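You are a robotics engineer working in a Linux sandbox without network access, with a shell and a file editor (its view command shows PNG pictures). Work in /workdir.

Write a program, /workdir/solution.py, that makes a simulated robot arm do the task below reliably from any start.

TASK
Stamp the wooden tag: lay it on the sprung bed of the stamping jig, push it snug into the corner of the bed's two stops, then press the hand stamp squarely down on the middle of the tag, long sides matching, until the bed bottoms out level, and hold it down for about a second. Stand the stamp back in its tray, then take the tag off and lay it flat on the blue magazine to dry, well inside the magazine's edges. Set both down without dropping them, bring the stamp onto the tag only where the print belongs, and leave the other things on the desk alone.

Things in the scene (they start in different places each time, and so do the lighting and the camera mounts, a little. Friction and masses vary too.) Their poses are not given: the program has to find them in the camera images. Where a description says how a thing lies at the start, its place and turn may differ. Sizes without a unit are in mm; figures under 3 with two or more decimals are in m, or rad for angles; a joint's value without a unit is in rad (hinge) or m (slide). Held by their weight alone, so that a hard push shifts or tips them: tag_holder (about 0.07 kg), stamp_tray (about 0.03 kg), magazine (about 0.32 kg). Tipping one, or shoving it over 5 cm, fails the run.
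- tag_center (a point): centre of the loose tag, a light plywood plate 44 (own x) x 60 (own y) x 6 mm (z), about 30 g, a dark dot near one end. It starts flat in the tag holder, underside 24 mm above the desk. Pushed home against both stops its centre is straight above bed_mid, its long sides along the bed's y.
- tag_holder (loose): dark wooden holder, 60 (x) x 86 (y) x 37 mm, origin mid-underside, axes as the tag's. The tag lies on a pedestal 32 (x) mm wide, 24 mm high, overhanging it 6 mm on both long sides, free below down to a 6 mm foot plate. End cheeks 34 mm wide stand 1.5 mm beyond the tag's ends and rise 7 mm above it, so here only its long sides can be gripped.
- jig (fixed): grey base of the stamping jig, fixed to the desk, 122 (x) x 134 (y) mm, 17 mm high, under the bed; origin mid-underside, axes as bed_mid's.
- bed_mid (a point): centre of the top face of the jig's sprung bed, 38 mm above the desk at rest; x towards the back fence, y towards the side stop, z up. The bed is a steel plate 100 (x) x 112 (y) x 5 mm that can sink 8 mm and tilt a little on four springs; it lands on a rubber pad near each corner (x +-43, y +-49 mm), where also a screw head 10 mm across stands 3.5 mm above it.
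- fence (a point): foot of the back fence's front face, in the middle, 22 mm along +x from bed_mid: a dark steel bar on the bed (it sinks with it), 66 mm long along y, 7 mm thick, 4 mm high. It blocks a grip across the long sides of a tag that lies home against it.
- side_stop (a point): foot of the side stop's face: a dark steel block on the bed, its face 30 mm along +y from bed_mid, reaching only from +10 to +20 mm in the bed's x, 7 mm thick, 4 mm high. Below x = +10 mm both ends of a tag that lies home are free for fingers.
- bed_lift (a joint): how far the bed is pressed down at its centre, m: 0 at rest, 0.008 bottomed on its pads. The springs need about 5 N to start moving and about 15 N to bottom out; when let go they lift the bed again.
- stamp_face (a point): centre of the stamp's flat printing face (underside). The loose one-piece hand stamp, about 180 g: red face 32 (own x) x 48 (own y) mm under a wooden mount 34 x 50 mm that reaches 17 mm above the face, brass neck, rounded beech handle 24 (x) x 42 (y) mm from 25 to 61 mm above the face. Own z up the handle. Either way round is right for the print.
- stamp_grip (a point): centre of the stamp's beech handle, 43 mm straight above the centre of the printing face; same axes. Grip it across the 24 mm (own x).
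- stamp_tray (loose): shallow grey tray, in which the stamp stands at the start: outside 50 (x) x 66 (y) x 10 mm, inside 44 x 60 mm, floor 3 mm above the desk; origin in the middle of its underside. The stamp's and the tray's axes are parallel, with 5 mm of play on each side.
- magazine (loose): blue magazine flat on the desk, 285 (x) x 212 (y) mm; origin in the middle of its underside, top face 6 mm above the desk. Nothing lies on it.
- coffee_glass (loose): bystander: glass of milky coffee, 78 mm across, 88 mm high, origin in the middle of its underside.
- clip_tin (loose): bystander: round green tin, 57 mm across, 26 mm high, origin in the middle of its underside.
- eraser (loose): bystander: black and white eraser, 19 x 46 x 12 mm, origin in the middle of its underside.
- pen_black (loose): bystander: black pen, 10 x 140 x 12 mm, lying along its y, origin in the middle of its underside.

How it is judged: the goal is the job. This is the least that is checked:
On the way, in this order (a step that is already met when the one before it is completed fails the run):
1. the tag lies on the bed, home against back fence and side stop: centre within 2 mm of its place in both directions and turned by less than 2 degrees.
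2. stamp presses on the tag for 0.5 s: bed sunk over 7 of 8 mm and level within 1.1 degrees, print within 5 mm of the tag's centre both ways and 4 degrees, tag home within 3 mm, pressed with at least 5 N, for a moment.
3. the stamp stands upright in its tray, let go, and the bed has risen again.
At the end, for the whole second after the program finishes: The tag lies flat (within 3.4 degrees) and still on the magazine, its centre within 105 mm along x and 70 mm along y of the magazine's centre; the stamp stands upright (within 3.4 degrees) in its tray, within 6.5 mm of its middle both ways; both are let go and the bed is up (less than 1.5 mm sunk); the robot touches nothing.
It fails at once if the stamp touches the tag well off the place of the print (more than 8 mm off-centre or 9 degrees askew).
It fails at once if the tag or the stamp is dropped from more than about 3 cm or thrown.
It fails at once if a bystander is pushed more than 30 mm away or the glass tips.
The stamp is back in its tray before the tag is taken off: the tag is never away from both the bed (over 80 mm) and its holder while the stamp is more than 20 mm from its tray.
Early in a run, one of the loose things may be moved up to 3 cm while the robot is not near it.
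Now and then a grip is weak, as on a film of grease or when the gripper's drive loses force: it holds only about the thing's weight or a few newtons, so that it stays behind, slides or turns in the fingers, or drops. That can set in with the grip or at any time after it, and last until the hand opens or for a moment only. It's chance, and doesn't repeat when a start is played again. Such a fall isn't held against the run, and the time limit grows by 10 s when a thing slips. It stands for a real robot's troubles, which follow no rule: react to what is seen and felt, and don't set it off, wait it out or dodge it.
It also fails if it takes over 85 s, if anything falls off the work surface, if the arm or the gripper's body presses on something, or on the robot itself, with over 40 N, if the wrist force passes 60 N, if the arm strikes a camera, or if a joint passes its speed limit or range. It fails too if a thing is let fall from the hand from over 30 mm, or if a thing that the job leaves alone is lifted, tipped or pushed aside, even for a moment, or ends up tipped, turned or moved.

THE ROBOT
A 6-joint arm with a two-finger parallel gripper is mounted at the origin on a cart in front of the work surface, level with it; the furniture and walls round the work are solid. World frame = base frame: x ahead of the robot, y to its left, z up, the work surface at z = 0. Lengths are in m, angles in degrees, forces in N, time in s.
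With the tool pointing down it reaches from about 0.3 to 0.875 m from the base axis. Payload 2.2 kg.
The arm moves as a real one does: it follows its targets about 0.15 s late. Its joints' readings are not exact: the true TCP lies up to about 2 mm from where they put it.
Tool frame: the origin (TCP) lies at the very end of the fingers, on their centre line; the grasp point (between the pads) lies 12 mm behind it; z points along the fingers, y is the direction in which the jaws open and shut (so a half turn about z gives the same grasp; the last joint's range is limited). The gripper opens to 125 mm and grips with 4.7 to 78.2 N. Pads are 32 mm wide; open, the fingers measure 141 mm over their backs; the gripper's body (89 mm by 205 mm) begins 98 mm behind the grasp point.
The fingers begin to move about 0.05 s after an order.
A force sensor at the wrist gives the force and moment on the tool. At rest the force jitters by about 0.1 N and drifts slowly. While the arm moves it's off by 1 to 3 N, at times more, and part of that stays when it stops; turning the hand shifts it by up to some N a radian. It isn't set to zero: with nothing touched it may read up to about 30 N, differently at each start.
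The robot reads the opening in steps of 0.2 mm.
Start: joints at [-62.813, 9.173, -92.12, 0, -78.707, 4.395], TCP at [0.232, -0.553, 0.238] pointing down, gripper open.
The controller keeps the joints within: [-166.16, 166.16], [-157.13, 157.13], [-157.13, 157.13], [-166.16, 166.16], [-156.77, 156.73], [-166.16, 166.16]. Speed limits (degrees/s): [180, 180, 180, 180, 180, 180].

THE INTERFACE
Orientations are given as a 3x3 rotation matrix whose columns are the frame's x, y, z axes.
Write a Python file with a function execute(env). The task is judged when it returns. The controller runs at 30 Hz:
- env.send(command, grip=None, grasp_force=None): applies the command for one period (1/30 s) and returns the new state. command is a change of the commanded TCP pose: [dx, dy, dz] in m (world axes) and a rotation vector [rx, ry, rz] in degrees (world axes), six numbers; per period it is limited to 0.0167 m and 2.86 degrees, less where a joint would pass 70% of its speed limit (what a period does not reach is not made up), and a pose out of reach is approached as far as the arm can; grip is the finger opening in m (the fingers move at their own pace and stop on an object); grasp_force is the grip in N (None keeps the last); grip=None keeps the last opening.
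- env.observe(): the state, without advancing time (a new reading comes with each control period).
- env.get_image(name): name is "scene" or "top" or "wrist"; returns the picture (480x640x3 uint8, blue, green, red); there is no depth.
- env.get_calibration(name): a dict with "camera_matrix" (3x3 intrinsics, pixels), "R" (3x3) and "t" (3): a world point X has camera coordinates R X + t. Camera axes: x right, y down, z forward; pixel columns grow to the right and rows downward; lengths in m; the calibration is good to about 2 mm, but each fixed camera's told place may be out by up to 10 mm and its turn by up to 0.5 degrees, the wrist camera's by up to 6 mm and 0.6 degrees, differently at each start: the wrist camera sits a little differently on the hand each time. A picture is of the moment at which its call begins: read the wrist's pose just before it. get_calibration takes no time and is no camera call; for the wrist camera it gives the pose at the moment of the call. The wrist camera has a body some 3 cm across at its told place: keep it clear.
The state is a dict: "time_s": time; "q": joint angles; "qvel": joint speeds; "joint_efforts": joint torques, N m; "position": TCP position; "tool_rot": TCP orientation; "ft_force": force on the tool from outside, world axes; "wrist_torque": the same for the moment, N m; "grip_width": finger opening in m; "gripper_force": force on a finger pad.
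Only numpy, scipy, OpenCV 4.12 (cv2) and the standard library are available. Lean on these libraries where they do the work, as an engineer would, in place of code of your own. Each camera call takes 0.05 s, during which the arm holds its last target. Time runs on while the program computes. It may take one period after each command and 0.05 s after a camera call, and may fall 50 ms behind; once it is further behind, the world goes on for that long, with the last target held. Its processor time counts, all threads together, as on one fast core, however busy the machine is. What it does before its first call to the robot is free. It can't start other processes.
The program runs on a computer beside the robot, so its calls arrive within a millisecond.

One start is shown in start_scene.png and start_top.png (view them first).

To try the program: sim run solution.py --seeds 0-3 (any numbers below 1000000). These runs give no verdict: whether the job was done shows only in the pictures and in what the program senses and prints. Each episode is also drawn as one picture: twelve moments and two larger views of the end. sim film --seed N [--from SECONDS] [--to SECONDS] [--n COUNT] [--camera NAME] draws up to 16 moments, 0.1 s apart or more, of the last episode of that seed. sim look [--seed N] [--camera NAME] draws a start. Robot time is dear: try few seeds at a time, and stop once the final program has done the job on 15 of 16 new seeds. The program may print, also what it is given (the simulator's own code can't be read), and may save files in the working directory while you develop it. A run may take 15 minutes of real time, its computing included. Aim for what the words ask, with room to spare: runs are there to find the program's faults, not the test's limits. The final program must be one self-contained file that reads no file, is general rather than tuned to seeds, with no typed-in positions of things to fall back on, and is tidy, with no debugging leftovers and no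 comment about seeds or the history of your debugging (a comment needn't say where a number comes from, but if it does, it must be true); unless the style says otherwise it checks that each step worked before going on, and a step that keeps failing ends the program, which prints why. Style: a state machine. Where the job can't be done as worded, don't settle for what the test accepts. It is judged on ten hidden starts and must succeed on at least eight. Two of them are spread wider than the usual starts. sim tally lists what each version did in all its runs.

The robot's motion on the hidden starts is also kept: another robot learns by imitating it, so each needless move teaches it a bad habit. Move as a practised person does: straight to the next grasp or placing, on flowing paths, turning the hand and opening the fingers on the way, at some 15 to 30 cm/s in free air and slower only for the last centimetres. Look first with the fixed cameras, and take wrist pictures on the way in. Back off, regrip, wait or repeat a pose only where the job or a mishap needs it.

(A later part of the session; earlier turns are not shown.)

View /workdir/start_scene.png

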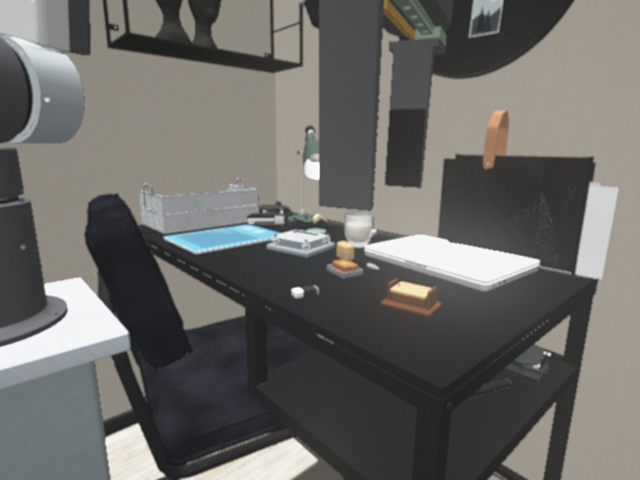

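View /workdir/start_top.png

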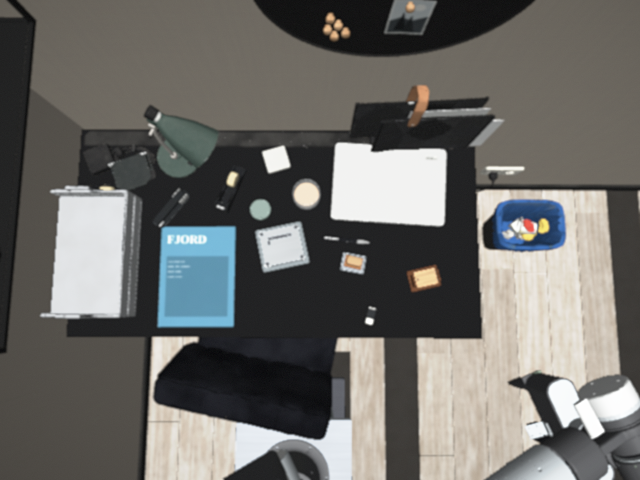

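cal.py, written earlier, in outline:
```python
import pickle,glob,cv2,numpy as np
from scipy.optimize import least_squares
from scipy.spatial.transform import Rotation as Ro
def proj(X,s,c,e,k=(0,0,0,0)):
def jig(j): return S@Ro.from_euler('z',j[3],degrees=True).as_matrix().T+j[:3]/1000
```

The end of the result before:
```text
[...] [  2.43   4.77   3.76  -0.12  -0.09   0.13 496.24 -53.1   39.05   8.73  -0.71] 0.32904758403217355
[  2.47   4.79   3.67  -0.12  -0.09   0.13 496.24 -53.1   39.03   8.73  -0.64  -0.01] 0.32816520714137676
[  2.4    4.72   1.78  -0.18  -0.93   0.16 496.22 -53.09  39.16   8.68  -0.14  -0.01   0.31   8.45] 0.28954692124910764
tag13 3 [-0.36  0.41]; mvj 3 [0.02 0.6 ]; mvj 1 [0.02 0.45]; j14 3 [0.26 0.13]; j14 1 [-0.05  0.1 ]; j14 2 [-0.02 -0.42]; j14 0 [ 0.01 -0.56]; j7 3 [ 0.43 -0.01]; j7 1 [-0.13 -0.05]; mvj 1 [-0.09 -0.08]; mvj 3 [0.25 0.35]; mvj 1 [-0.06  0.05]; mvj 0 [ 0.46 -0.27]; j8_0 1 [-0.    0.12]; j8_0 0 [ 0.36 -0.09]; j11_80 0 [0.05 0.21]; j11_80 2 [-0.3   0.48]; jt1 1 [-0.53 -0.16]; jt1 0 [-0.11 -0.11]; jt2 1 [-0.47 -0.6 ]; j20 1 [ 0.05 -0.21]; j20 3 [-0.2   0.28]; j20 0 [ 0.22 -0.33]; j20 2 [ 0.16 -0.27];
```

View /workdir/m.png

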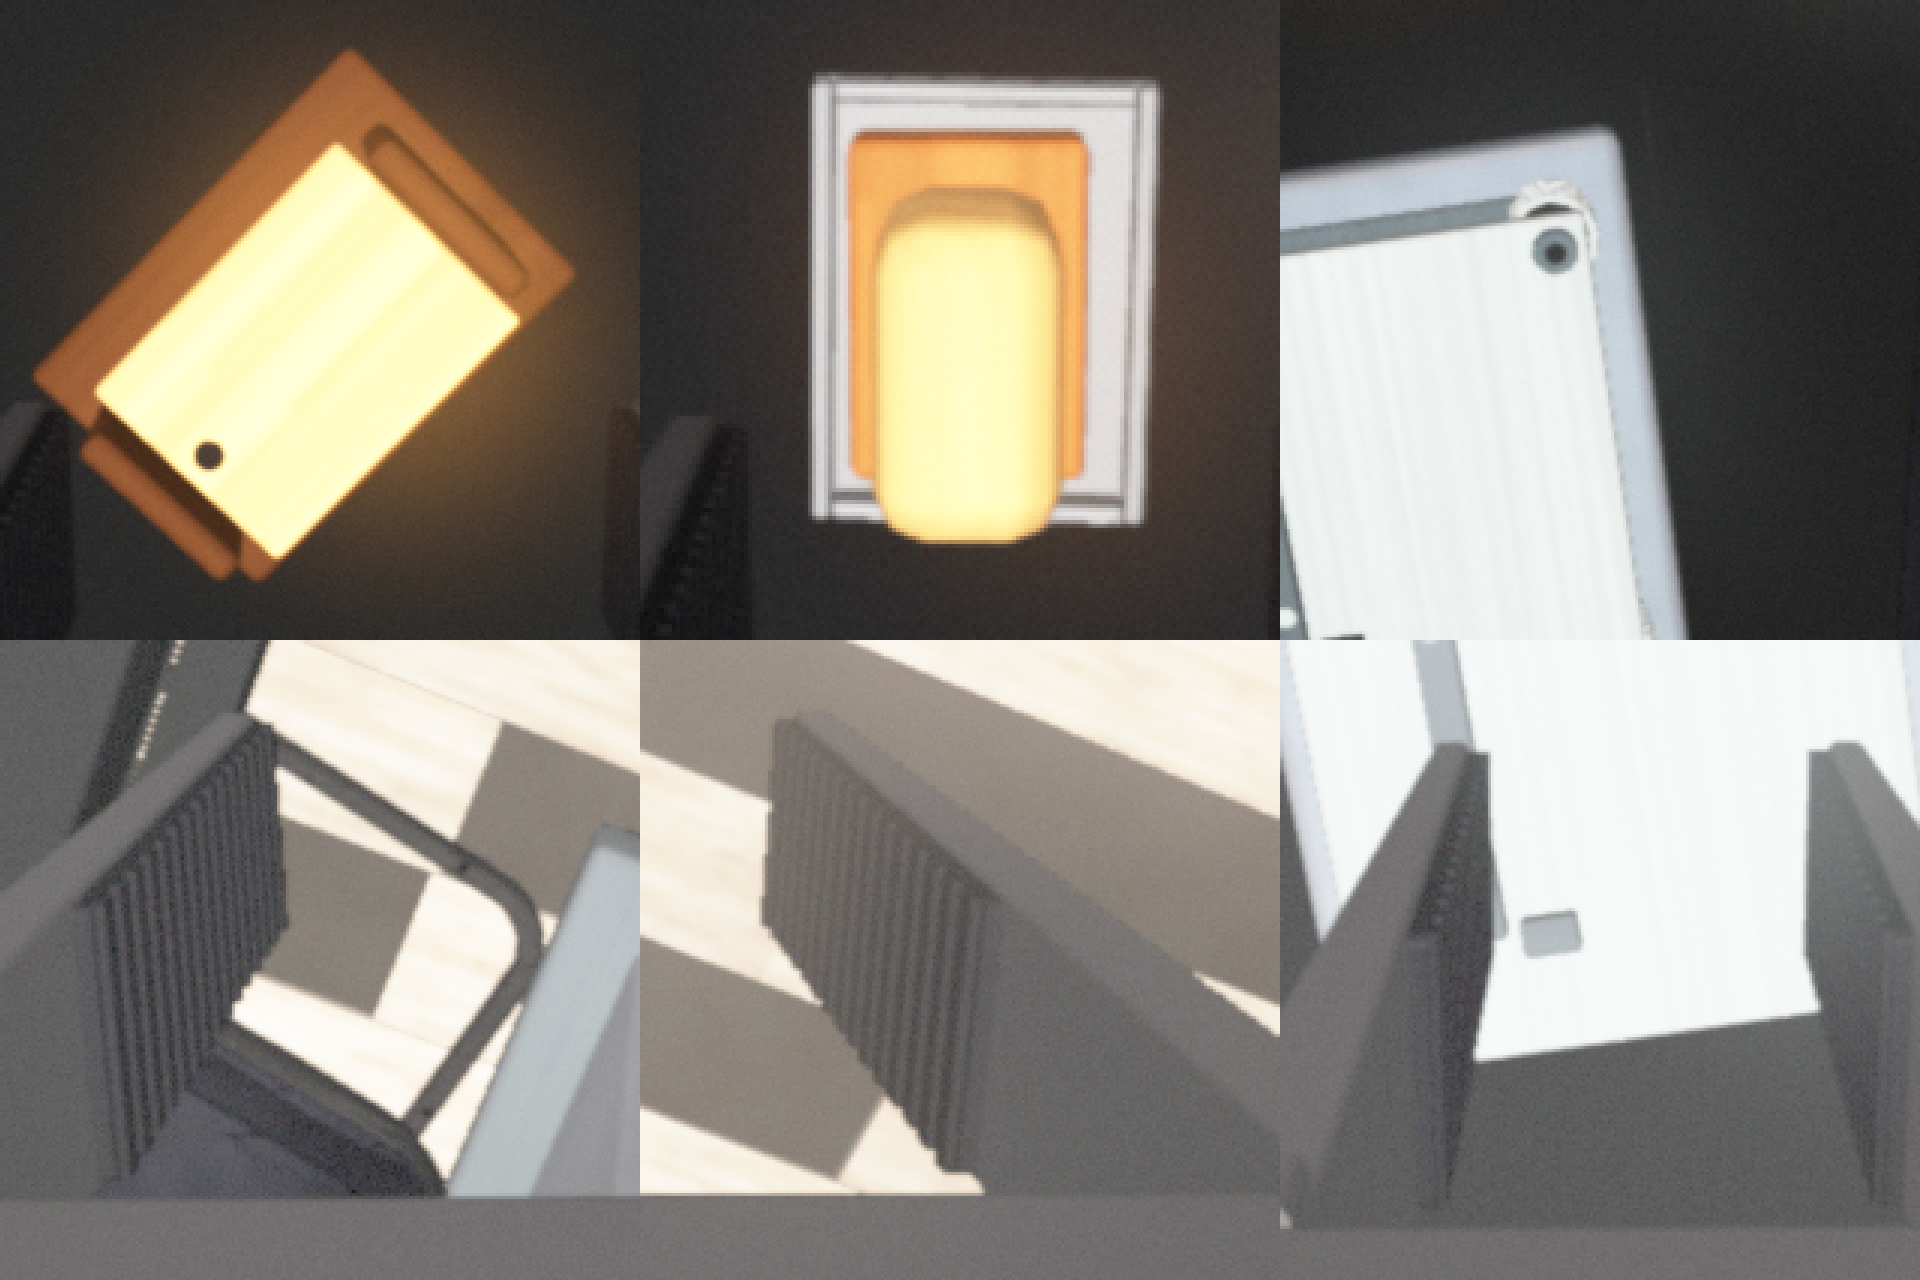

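```bash
cd /workdir; cat > cal2.py <<'E'
from cal import *
from scipy.ndimage import map_coordinates
e0=np.array([2.72,4.59,1.9,-.16,-.06,.13])
def tproj(X,s,c,e): return proj(X/1000@s['tool_rot'].T+s['position'],s,c,e)
def model(w,g):
    ph,pz,fh,th,tp,bx,dw=g
    E=[]
    for sg in(1,-1):
        y=w/2+dw
        E+=[([ph-2,sg*y,pz],[-ph+2,sg*y,pz],[0,sg*(y-5),pz]),
            ([-ph,sg*y,-3],[-ph,sg*y,-42],[-25,sg*(y-5),-20]),
            ([fh,sg*(y+th+tp*5),-5],[fh,sg*(y+th+tp*70),-70],[fh+5,sg*(y+20),-30]),
            ([fh,sg*(y+4.5),0],[fh,sg*(y+7),0],[fh+5,sg*(y+6),0])]
    E.append(([bx,-w/4,-110],[bx,w/4,-110],[bx+5,0,-110]))
    return np.array(E,float)
def pts(s,c,e,g):
    E=model(s['grip_width']*1000,g);out=[]
    for k,(a,b,o) in enumerate(E):
        n=3 if k in(3,7) else 12
        P=tproj(a+np.linspace(0,1,n)[:,None]*(b-a),s,c,e);d=P[-1]-P[0];nr=np.array([-d[1],d[0]])/np.linalg.norm(d)
        if (tproj(o[None],s,c,e)[0]-P[0])@nr<0:nr=-nr
        out+=[(*p,*nr,k) for p in P]
    return np.array(out)
g=np.array([15.5,0,16,8,0.02,44.5,0]);e=e0.copy();j=np.array([496.2,-53.1,38.9,8.7])
for R in(10,6,4,3):
    M=[]
    for t,n,s,c,im in W:
        if s['grip_width']<.02:continue
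        G=cv2.GaussianBlur(cv2.cvtColor(im,cv2.COLOR_BGR2GRAY).astype(np.float32),(0,0),.6);P=pts(s,c,e,g)
        d=np.arange(-R,R+.1,.25);Q=P[:,None,:2]+d[None,:,None]*P[:,None,2:4]
        v=map_coordinates(G,[Q[...,1],Q[...,0]],order=3,mode='nearest');gr=np.gradient(v,axis=1)*4;i=gr.argmax(1);ok=(gr.max(1)>25)&(i>0)&(i<len(d)-1)&(v[:,0]<90)
        M.append((s,c,ok,Q[np.arange(len(P)),i]))
    def fe(x):
        return np.concatenate([(((P:=pts(s,c,x[:6],x[10:]))[:,:2]-q)*P[:,2:4]).sum(1)[ok] for s,c,ok,q in M])
    def f(x):
        return np.r_[fe(x)*.4,np.concatenate([proj(jig(x[6:10]),s,c,x[:6])[i]-q for t,s,c,i,q,_ in obs]),x[11]*2]
    r=least_squares(f,np.r_[e,j,g],loss='soft_l1',f_scale=.3,max_nfev=10);e,j,g=r.x[:6],r.x[6:10],r.x[10:];print(e,j,g.round(3).tolist(),np.median(abs(fe(r.x))),len(r.fun))
ims=[]
for t,n,s,c,im in [W[i] for i in(0,4,10,12,16,17)]:
    im=cv2.resize((255*(im/255.)**.6).astype(np.uint8),None,fx=1.5,fy=1.5)
    for p in pts(s,c,e,g):cv2.circle(im,tuple(((p[:2]+.5)*1.5-.5).round().astype(int)),1,(0,0,255),-1)
    ims.append(im[330:])
cv2.imwrite('m.png',np.vstack([np.hstack(ims[i:i+2]) for i in(0,2,4)]))
E
python3 cal2.py
```

View /workdir/m.png

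```text
24
[ 2.76  4.59  2.   -0.17 -0.07  0.22] [496.27 -53.11  38.89   8.69] [15.235, -0.101, 15.753, 7.128, 0.051, 44.347, -0.035] 0.14491607971570925 530
[ 2.64  4.6   2.14 -0.17 -0.04  0.21] [496.27 -53.1   38.74   8.69] [15.017, -0.183, 15.846, 7.137, 0.05, 44.017, -0.069] 0.16084828203681198 520
[ 2.66  4.61  2.04 -0.17 -0.04  0.21] [496.27 -53.1   38.84   8.69] [15.002, -0.268, 15.801, 7.133, 0.051, 43.838, -0.068] 0.17770440855609418 511
[ 2.64  4.6   2.04 -0.17 -0.04  0.2 ] [496.27 -53.1   38.84   8.69] [15.01, -0.241, 15.805, 7.118, 0.051, 44.003, -0.062] 0.2233199010579248 509
```

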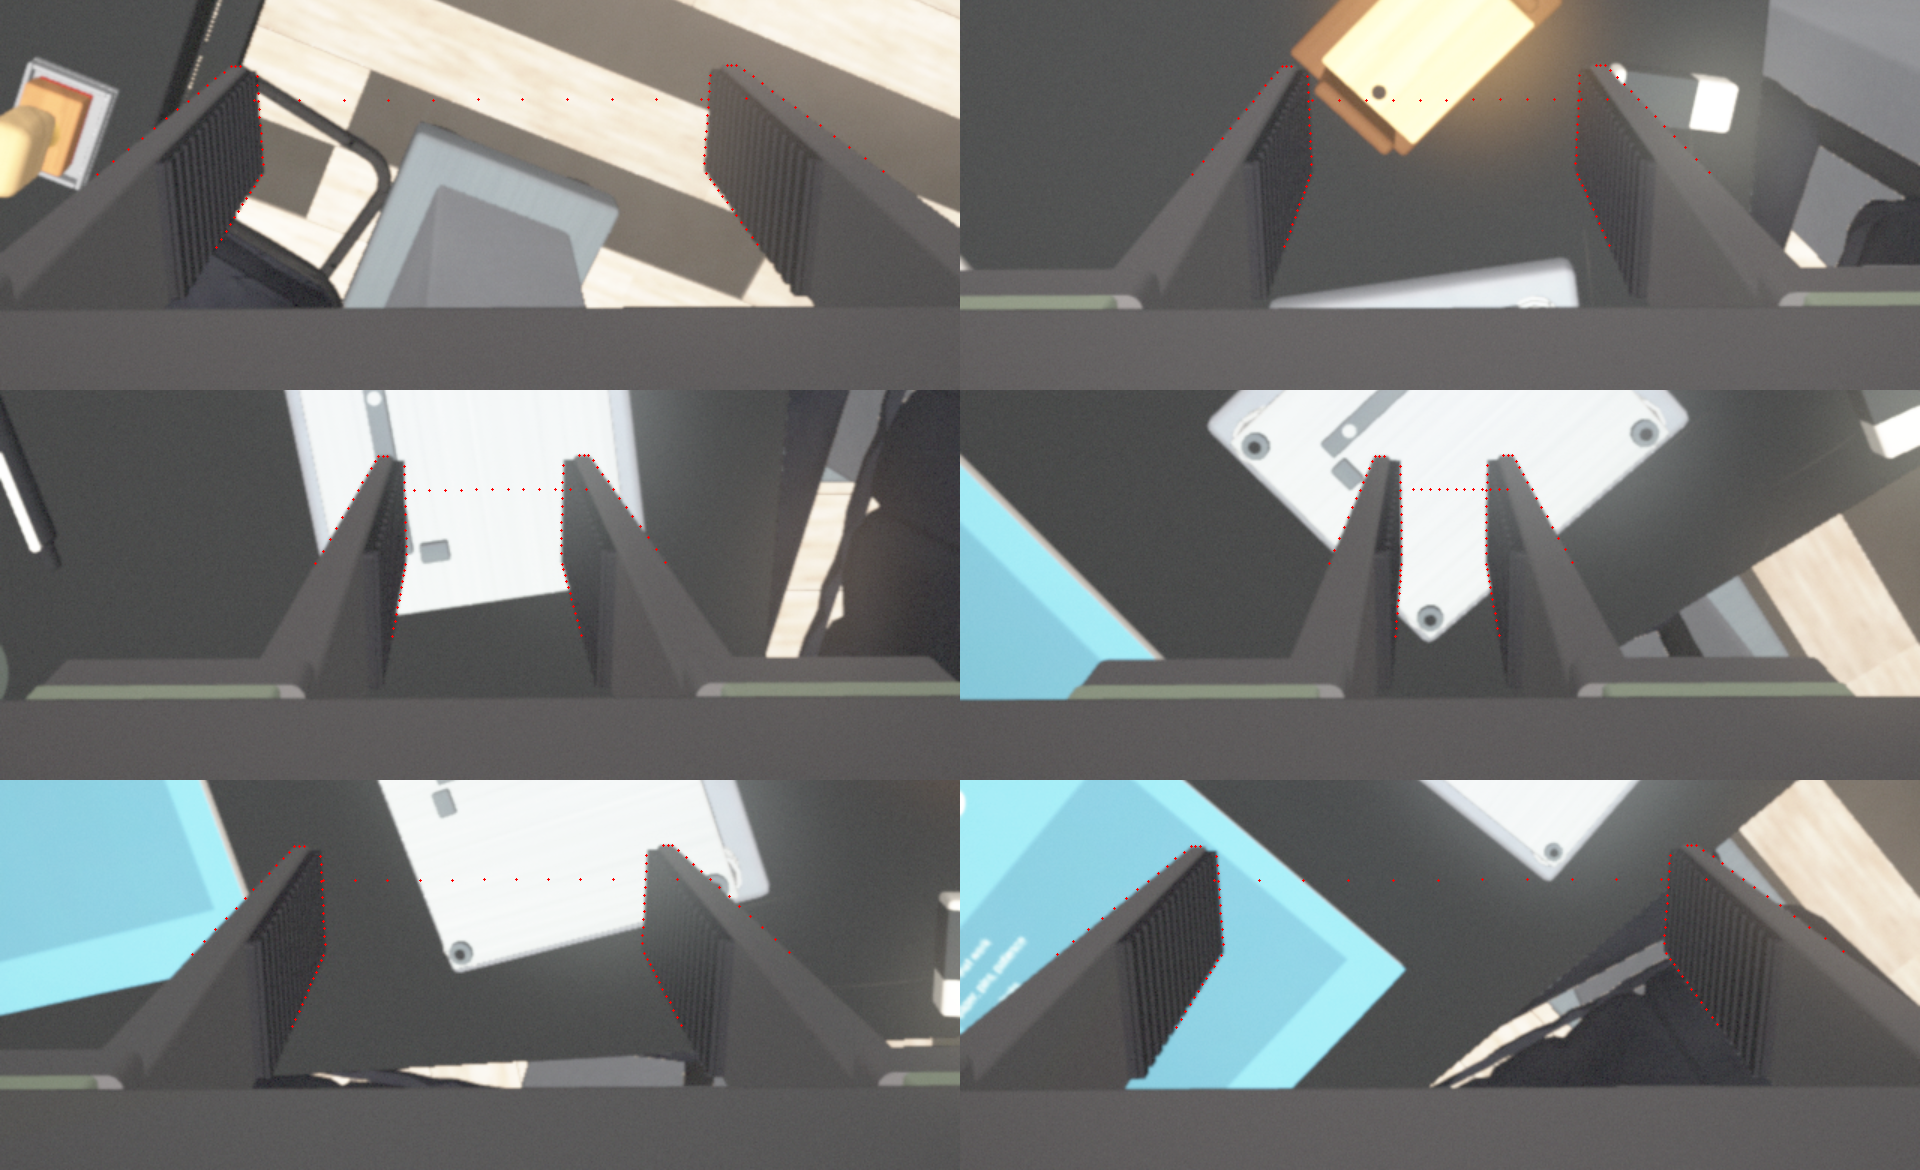

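```bash
cd /workdir; cat > p_vision.py <<'E'
"""Stamp the wooden tag on the sprung jig, then lay it on the magazine to dry.

The top camera finds everything roughly. On the way in to each thing the wrist
camera, calibrated against the robot's own fingers, fits that thing's outline.
The hand's path is a sum of overlapping smooth strokes, so that rising, crossing,
correcting and descending flow into each other. Class Job is the state machine.

Lengths are in m, angles in degrees, and frames are 4x4 matrices.
"""
from itertools import product

import cv2
import numpy as np
from scipy.ndimage import map_coordinates
from scipy.optimize import least_squares
from scipy.spatial.transform import Rotation

cv2.setNumThreads(1)
inv = np.linalg.inv
norm = np.linalg.norm
MM = 0.001

TAG_LENGTH, TAG_WIDTH, TAG_THICKNESS = 60 * MM, 44 * MM, 6 * MM
TAG_IN_HOLDER_Z = 27 * MM
BED_Z = 38 * MM
BED_TRAVEL = 8 * MM
SCREWS = np.array(list(product((43, -43), (49, -49), (3.5,)))) * MM
HANDLE_WIDTH = 24 * MM
STAMP_HEIGHT = 61 * MM
TRAY_FLOOR_Z = 3 * MM
MAGAZINE_Z = 6 * MM


# ------------------------------------------------------------------ geometry

def frame(position=(0, 0, 0), turn=(0, 0, 0)):
    """Frame from a position and a rotation vector."""
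    result = np.eye(4)
    result[:3, :3] = cv2.Rodrigues(np.radians(np.array(turn, float)))[0]
    result[:3, 3] = position
    return result


def flat(x, y, z, yaw=0.0):
    return frame((x, y, z), (0, 0, yaw))


def apply(pose, points):
    return np.asarray(points) @ pose[:3, :3].T + pose[:3, 3]


def wrap(angle, period=360.0):
    return (angle + period / 2) % period - period / 2


def yaw_of(pose):
    return np.degrees(np.arctan2(pose[1, 0] - pose[0, 1], pose[0, 0] + pose[1, 1]))


def tilt_of(pose):
    return np.degrees(np.arccos(np.clip(pose[2, 2], -1, 1)))


def facing(pose, yaw):
    """The pose, or its twin half a turn round, whichever is nearer to the yaw."""
    return pose if abs(wrap(yaw_of(pose) - yaw)) <= 90 else pose @ flat(0, 0, 0, 180)


def box(xs, ys, zs):
    """Corners of a box given in mm."""
    return np.array(list(product(xs, ys, zs)), float) * MM


def rounded_box(xs, ys, zs, radius):
    """Points on the surface of a box with rounded edges, given in mm."""
    core = box(*[(low + radius, high - radius) for low, high in (xs, ys, zs)])
    rays = np.array([ray for ray in product((0, 1, 2), repeat=3) if max(ray) == 2], float)
    rays *= radius * MM / norm(rays, axis=1, keepdims=True)
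    return np.vstack([corner + rays * np.sign(corner - core.mean(0)) for corner in core])


# A shape is a list of convex parts, each given by its corner points.
TAG_FACE = [box((-22, 22), (-30, 30), (3,))]
TAG_BODY = [box((-22, 22), (-30, 30), (-3, 3))]
STAMP_HANDLE = rounded_box((-12, 12), (-21, 21), (25, 61), 8)
STAMP_TOP = [box((-17, 17), (-25, 25), (17,)), STAMP_HANDLE]
STAMP_BODY = [box((-17, 17), (-25, 25), (0, 17)), STAMP_HANDLE]
TRAY_RIM = [box((-25, 25), (-33, 33), (10,))]


def hand_shape(opening):
    """Pads, fingers, slides and body as the wrist camera sees them, in the tool frame."""
    gap = opening / 2 / MM
    side = [box((-15, 15), (gap, gap + 3), (-0.2, -48)),
            np.vstack([box((-15.8, 15.8), (gap + 3, gap + 7.1), (0,)),
                       box((-15.8, 15.8), (gap + 3, gap + 12.2), (-100,))]),
            box((-16, 16), (gap + 3, gap + 55), (-102, -110))]
    body = box((-20, 44.5), (-100, 100), (-110, BODY_Z))
    return side + [part * (1, -1, 1) for part in side] + [body]

BODY_Z=-150

# -------------------------------------------------------------------- vision

class View:
    """A picture, the camera that took it, and the pixels that the hand hides."""

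    def __init__(self, image, intrinsics, camera):
        self.image = image
        self.intrinsics = intrinsics
        self.camera = camera
        self.to_camera = inv(camera)
        self.hidden = np.zeros(image.shape[:2], np.uint8)
        self.blue, self.green, self.red = cv2.split(image.astype(np.float32))
        self.tool = None

    def project(self, points):
        rays = apply(self.to_camera, points) @ self.intrinsics.T
        return rays[..., :2] / rays[..., 2:]

    def on_plane(self, pixels, z):
        """World points at height z that are seen at the given pixels."""
        pixels = np.asarray(pixels, float).reshape(-1, 2)
        rays = np.c_[pixels, np.ones(len(pixels))] @ (self.camera[:3, :3] @ inv(self.intrinsics)).T
        return self.camera[:3, 3] + rays * (z - self.camera[2, 3]) / rays[:, 2:]

    def draw(self, canvas, shape, pose, margin=0):
        for part in shape:
            hull = cv2.convexHull(self.project(apply(pose, part)).round().astype(np.int32))
            cv2.fillConvexPoly(canvas, hull, 1)
            if margin:
                cv2.polylines(canvas, [hull], True, 1, 2 * margin)

    def hide(self, shape, pose):
        self.draw(self.hidden, shape, pose, margin=4)

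    def shows(self, pixels, border=4):
        """Which of the pixels are inside the picture and not hidden."""
        size = np.array(self.hidden.shape[::-1])
        spots = np.clip(pixels.round().astype(int), border, size - 1 - border)
        inside = (np.abs(spots - pixels) < 1).all(1)
        return inside & (self.hidden[spots[:, 1], spots[:, 0]] == 0)

    def patch(self, channel, pose, reach, step):
        """A channel resampled on a square of the pose's xy plane; columns run along x."""
        last = round(2 * reach / step)
        grid = np.float32(list(product((0, last), repeat=2)))
        corners = self.project(apply(pose, np.c_[grid * step - reach, np.zeros(4)]))
        warp = cv2.getPerspectiveTransform(np.float32(corners), grid)
        return cv2.warpPerspective(channel, warp, (last + 1, last + 1))

    def blobs(self, mask, z, least_area):
        """Yield (pose, width, length, contour) of each blob, taken to lie at height z."""
        contours, _ = cv2.findContours(mask.astype(np.uint8), cv2.RETR_LIST, cv2.CHAIN_APPROX_NONE)
        for contour in contours:
            if cv2.contourArea(contour, oriented=True) > -least_area:
                continue
            points = self.on_plane(contour, z)[:, :2]
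            (x, y), (width, length), yaw = cv2.minAreaRect(np.float32(points))
            if width > length:
                width, length, yaw = length, width, yaw + 90
            yield flat(x, y, z, wrap(yaw, 180)), width, length, contour


def outline(view, shape, pose, spacing=4.0):
    """Points along a shape's silhouette (in its own frame) and their outward image normals."""
    pixels = [np.float32(view.project(apply(pose, part))) for part in shape]
    orders = [cv2.convexHull(corners, returnPoints=False).ravel() for corners in pixels]
    hulls = [corners[order] for corners, order in zip(pixels, orders)]
    points, normals = [], []
    for part, order, hull in zip(shape, orders, hulls):
        sides = np.roll(hull, -1, axis=0) - hull
        lengths = norm(sides, axis=1)
        ends = np.cumsum(lengths)
        along = np.arange(spacing / 2, ends[-1], spacing)
        side = np.searchsorted(ends, along)
        share = 1 - (ends[side] - along) / lengths[side]
        corners = part[order]
        spots = corners[side] + share[:, None] * (np.roll(corners, -1, axis=0) - corners)[side]
        outward = sides[side, ::-1] * (1, -1) / lengths[side, None]
        beyond = view.project(apply(pose, spots)) + 1.5 * outward
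        free = np.ones(len(spots), bool)
        for other in hulls:
            if other is not hull:
                across = (np.roll(other, -1, axis=0) - other)[:, ::-1] * (1, -1)
                free &= (beyond @ across.T > (other * across).sum(1)).any(1)
        points.append(spots[free])
        normals.append(outward[free])
    return np.vstack(points), np.vstack(normals)


def fit_outline(view, likeness, shape, pose, spread, reaches=(6, 3), least_step=0.1):
    """Move a pose until the shape's silhouette lies where the likeness image falls off.

    spread says how far the pose may be off along and about its own axes (0: not at all).
    Returns the pose and the share of the visible outline that met an edge.
    """
    spread = np.array(spread, float)
    free = spread > 0
    change = np.zeros(free.sum())

    def moved(values):
        full = np.zeros(6)
        full[free] = values * spread[free]
        return pose @ frame(full[:3], full[3:])

    for reach in reaches:
        points, normals = outline(view, shape, moved(change))
        pixels = view.project(apply(moved(change), points))
        shown = view.shows(pixels)
        points, normals, pixels = points[shown], normals[shown], pixels[shown]
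        if len(points) < 20:
            return pose, 0.0
        offsets = np.arange(-reach - 1, reach + 1.1, 0.5)
        probes = pixels[:, None] + offsets[:, None] * normals[:, None]
        profile = map_coordinates(likeness, [probes[..., 1], probes[..., 0]], order=1, mode="nearest")
        fall = profile[:, :-4] - profile[:, 4:]
        offsets = offsets[2:-2]
        best = (fall * (1 - 0.4 * (offsets / reach) ** 2)).argmax(1)
        weights = np.clip(fall, 1e-6, None) ** 2 * (np.abs(offsets - offsets[best, None]) <= 1.5)
        edges = pixels + normals * (weights @ offsets / weights.sum(1))[:, None]
        found = (fall.max(1) > least_step) & view.shows(edges)
        if found.sum() < 15:
            return pose, 0.0

        def misses(values):
            gaps = view.project(apply(moved(values), points[found])) - edges[found]
            return np.r_[(gaps * normals[found]).sum(1), 0.7 * values]

        def soften(values, scale=reach / 5):
            gaps = misses(values)
            gaps[:-len(values)] /= (1 + (gaps[:-len(values)] / scale) ** 2) ** 0.25
            return gaps

        change = least_squares(soften, change, method="lm", xtol=1e-3, ftol=1e-3).x
    met = np.abs(misses(change)[:found.sum()]) < 1.2
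    return moved(change), met.sum() / len(points)


def calibrate_wrist(view, opening):
    """The wrist camera's true frame in the tool frame, from the outline of the fingers."""
    told = inv(view.tool) @ view.camera
    shape = [apply(inv(told), part) for part in hand_shape(opening)]
    darkness = -np.log(cv2.GaussianBlur(view.green, (0, 0), 0.7) + 20)
    points, normals = outline(view, shape, view.camera, spacing=7)
    shown = view.shows(view.project(apply(view.camera, points)))
    points, normals = points[shown], normals[shown]
    shifts = np.array(list(product(np.arange(-7, 7.1), np.arange(-7, 7.1), (-5, -2.5, 0, 2.5, 5)))) * MM
    pixels = view.project(apply(view.camera, points + shifts[:, None])).astype(np.float32)
    inner, outer = (cv2.remap(darkness, np.float32(pixels + side * normals), None, cv2.INTER_LINEAR,
                              borderMode=cv2.BORDER_REPLICATE) for side in (-2.5, 2.5))
    shift = shifts[np.clip(inner - outer, -0.4, 0.4).sum(1).argmax()]
    hand, share = fit_outline(view, darkness, shape, view.camera @ frame(shift),
                              [4 * MM] * 3 + [0.25] * 3, reaches=(5, 3, 2), least_step=0.15)
    return told @ inv(hand) @ view.camera, share
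E
cat > t1.py <<'E'
import pickle,glob,time
import p_vision as V
from p_vision import *
np.set_printoptions(precision=2,suppress=True,linewidth=200)
log,shots=pickle.load(open(glob.glob('d/ex1_*')[0],'rb'))
def mk(s,c,im):
    M=np.eye(4);M[:3,:3]=c['R'];M[:3,3]=c['t'];v=View(im,c['camera_matrix'],inv(M));T=np.eye(4);T[:3,:3]=s['tool_rot'];T[:3,3]=s['position'];v.tool=T;return v
if __name__=='__main__':
    t,n,s,c,im=shots[2];v=mk(s,c,im);told=inv(v.tool)@v.camera
    true=told.copy();true[:3,:3]=frame(turn=(-.17,-.04,.2))[:3,:3]@told[:3,:3];true[:3,3]+=np.array([2.64,4.6,2.04])*MM
    g=im[415:435,:,1].astype(float)
    for col in(330,400,520):
        p=g[:,col-3:col+4].mean(1);d=-np.diff(p);i=d.argmax();row=415.5+(d[i-2:i+3]*np.arange(i-2,i+3)).sum()/d[i-2:i+3].sum()
        r=true[:3,:3]@inv(c['camera_matrix'])@[col,row,1];print(row,(true[:3,3]+r*(.0445-true[0,3])/r[0])*1000)
    V.BODY_Z=(true[:3,3]+r*(.0445-true[0,3])/r[0])[2]*1000
    d=pickle.load(open('d/g0_867.pkl','rb'))
    for t,n,s,c,im in [('s0','wrist',d['s'],d['wrist'][1],d['wrist'][0])]+shots:
        if n!='wrist':continue
        v=mk(s,c,im);t0=time.process_time();m,sh=calibrate_wrist(v,s['grip_width']);told=inv(v.tool)@v.camera
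        print(t,(m-told)[:3,3]*1000,Rotation.from_matrix(m[:3,:3]@told[:3,:3].T).as_rotvec(degrees=True),'tcp err',(true@inv(m))[:3,3]*1000,'%.2f %.0fms'%(sh,1000*(time.process_time()-t0)))
E
OMP_NUM_THREADS=1 python3 t1.py
```

```text
423.9363057324841 [  44.5    -2.14 -155.3 ]
424.8582434514638 [  44.5     5.14 -155.51]
423.7637450199203 [  44.5    17.69 -155.41]
s0 [ 6.59 -5.78  3.19] [-0.12 -0.27 -0.17] tcp err [-3.21 10.02 -0.86] 0.24 23ms
start [ 7.25  3.74 -4.67] [ 0.17  0.16 -0.37] tcp err [-5.39  1.31  6.4 ] 0.26 22ms
mv [1.45 5.25 2.32] [0.   0.29 0.1 ] tcp err [ 0.01 -0.17 -0.74] 0.21 20ms
mv [7.49 4.76 0.89] [-0.13  0.16  0.28] tcp err [-5.58  0.09  0.86] 0.30 22ms
tag13 [ 0.59 -4.52  2.77] [ 0.01 -0.36  0.01] tcp err [ 3.12  9.51 -0.35] 0.16 21ms
tag7 [6.88 0.96 3.33] [-0.13 -0.15 -0.07] tcp err [-3.89  3.39 -1.16] 0.17 21ms
st14 [  6.56   1.53 -11.56] [-0.07 -0.01  0.02] tcp err [-4.06  3.18 13.54] 0.27 19ms
st9 [-8.   -6.    3.27] [-0.01 -0.    0.05] tcp err [10.47 10.98 -1.33] 0.37 19ms
mvj [ 8.12  1.27 -1.93] [-0.53 -0.87  0.65] tcp err [-2.44  2.64  5.15] 0.31 23ms
mvj [  9.88   4.27 -11.1 ] [ 0.11 -0.5  -0.18] tcp err [-5.54  0.88 13.79] 0.22 22ms
j14 [8.71 4.65 1.2 ] [-0.16 -0.16  0.31] tcp err [-5.62  0.13  1.02] 0.35 26ms
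j7 [3.7  4.73 3.6 ] [-0.13 -0.32  0.24] tcp err [-0.05  0.02 -1.2 ] 0.25 20ms
mvj [2.87 4.55 2.61] [-0.01 -0.06 -0.26] tcp err [-0.18 -0.02 -0.56] 0.27 22ms
mvj [3.38 4.6  3.13] [-0.12 -0.21  0.07] tcp err [-0.13 -0.   -0.87] 0.24 20ms
j8_0 [5.01 4.33 5.2 ] [-0.11 -0.78 -0.19] tcp err [ 0.17 -0.04 -2.18] 0.31 23ms
j11_80 [1.86 4.94 0.11] [-0.08  0.33  0.22] tcp err [-0.55  0.02  1.42] 0.15 20ms
jt1 [ 9.48  4.52 -4.54] [-0.16 -0.35  0.32] tcp err [-5.71  0.3   7.02] 0.25 24ms
jt2 [6.66 0.81 1.5 ] [-0.22 -0.27  0.08] tcp err [-3.21  3.44  0.86] 0.20 19ms
j20 [ 5.86  7.61 -5.33] [ 0.04 -0.18  0.07] tcp err [-2.7  -2.44  7.56] 0.23 22ms
```

```bash
cd /workdir; python3 - <<'E'
s=open('p_vision.py').read()
a=s.index('def hand_shape');b=s.index('# ------------------------------------------------------------------- '.strip()[:0]+'# -------------------------------------------------------------------- vision')
s=s[:a]+'''def finger_shape(opening):
    """The pads and the fingers behind them, in the tool frame."""
    gap = opening / 2 / MM
    side = [box((-15, 15), (gap, gap + 3), (-0.2, -48)),
            np.vstack([box((-15.8, 15.8), (gap + 3, gap + 7.1), (0,)),
                       box((-15.8, 15.8), (gap + 3, gap + 12.2), (-100,))])]
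    return side + [part * (1, -1, 1) for part in side]


# What the wrist camera sees of the gripper's body, in the tool frame.
GRIPPER_BODY = [box((-30, 17), (-100, 100), (-106,))]


'''+s[b:]
s=s.replace("for part in hand_shape(opening)]\n","for part in finger_shape(opening)]\n    view.hide(GRIPPER_BODY, view.tool)\n")
open('p_vision.py','w').write(s)
E
OMP_NUM_THREADS=1 python3 t1.py
```

```text
423.9363057324841 [  44.5    -2.14 -155.3 ]
424.8582434514638 [  44.5     5.14 -155.51]
423.7637450199203 [  44.5    17.69 -155.41]
s0 [ 2.94 -0.42  2.88] [-0.1   0.12  0.39] tcp err [-0.82  5.5  -1.09] 0.65 19ms
start [2.   6.33 2.1 ] [0.31 0.07 0.2 ] tcp err [ 0.24 -0.04 -0.23] 0.41 18ms
mv [ 6.54  0.33 -5.5 ] [-0.66 -0.27  0.47] tcp err [-3.    2.86  7.93] 0.49 17ms
mv [ 6.61  0.37 -5.67] [-0.67 -0.33  0.54] tcp err [-2.87  2.87  8.19] 0.56 17ms
tag13 [-1.3  -7.61 -3.17] [-0.74  0.34  0.06] tcp err [2.52 9.97 4.89] 0.29 17ms
tag7 [3.25 4.47 1.22] [-0.09 -0.06  0.02] tcp err [-0.56  0.14  0.83] 0.30 16ms
st14 [2.54 4.65 1.57] [-0.07  0.08  0.14] tcp err [-0.35  0.23  0.3 ] 0.59 16ms
st9 [2.64 4.04 0.47] [-0.23  0.12  0.03] tcp err [-0.56  0.09  1.35] 0.41 16ms
mvj [ 6.62 -0.12 -6.81] [-0.59 -0.33  0.31] tcp err [-2.92  3.33  9.28] 0.52 18ms
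mvj [10.37  4.33  2.03] [-0.25 -0.6   0.28] tcp err [-5.75  0.12  0.83] 0.40 17ms
j14 [10.34  4.5   1.93] [-0.21 -0.59  0.28] tcp err [-5.75  0.1   0.91] 0.43 18ms
j7 [3.13 4.52 3.2 ] [-0.12 -0.17  0.07] tcp err [-0.04  0.05 -1.01] 0.76 16ms
mvj [3.07 4.68 3.13] [-0.16 -0.13  0.24] tcp err [-0.11  0.01 -0.99] 0.84 15ms
mvj [3.15 4.47 3.1 ] [-0.16 -0.15  0.05] tcp err [-0.13 -0.   -0.93] 0.79 15ms
j8_0 [3.11 4.39 3.05] [-0.16 -0.13 -0.  ] tcp err [-0.16 -0.02 -0.89] 0.81 15ms
j11_80 [3.15 4.53 0.4 ] [-0.12  0.    0.  ] tcp err [-0.69  0.    1.57] 0.82 14ms
jt1 [2.64 4.53 1.78] [-0.09  0.05  0.11] tcp err [-0.33  0.24  0.14] 0.52 16ms
jt2 [2.69 4.36 1.76] [-0.14  0.04  0.08] tcp err [-0.32  0.2   0.16] 0.54 16ms
j20 [1.92 3.44 2.09] [-0.47  0.23  0.15] tcp err [-0.23  0.03 -0.39] 0.64 18ms
```

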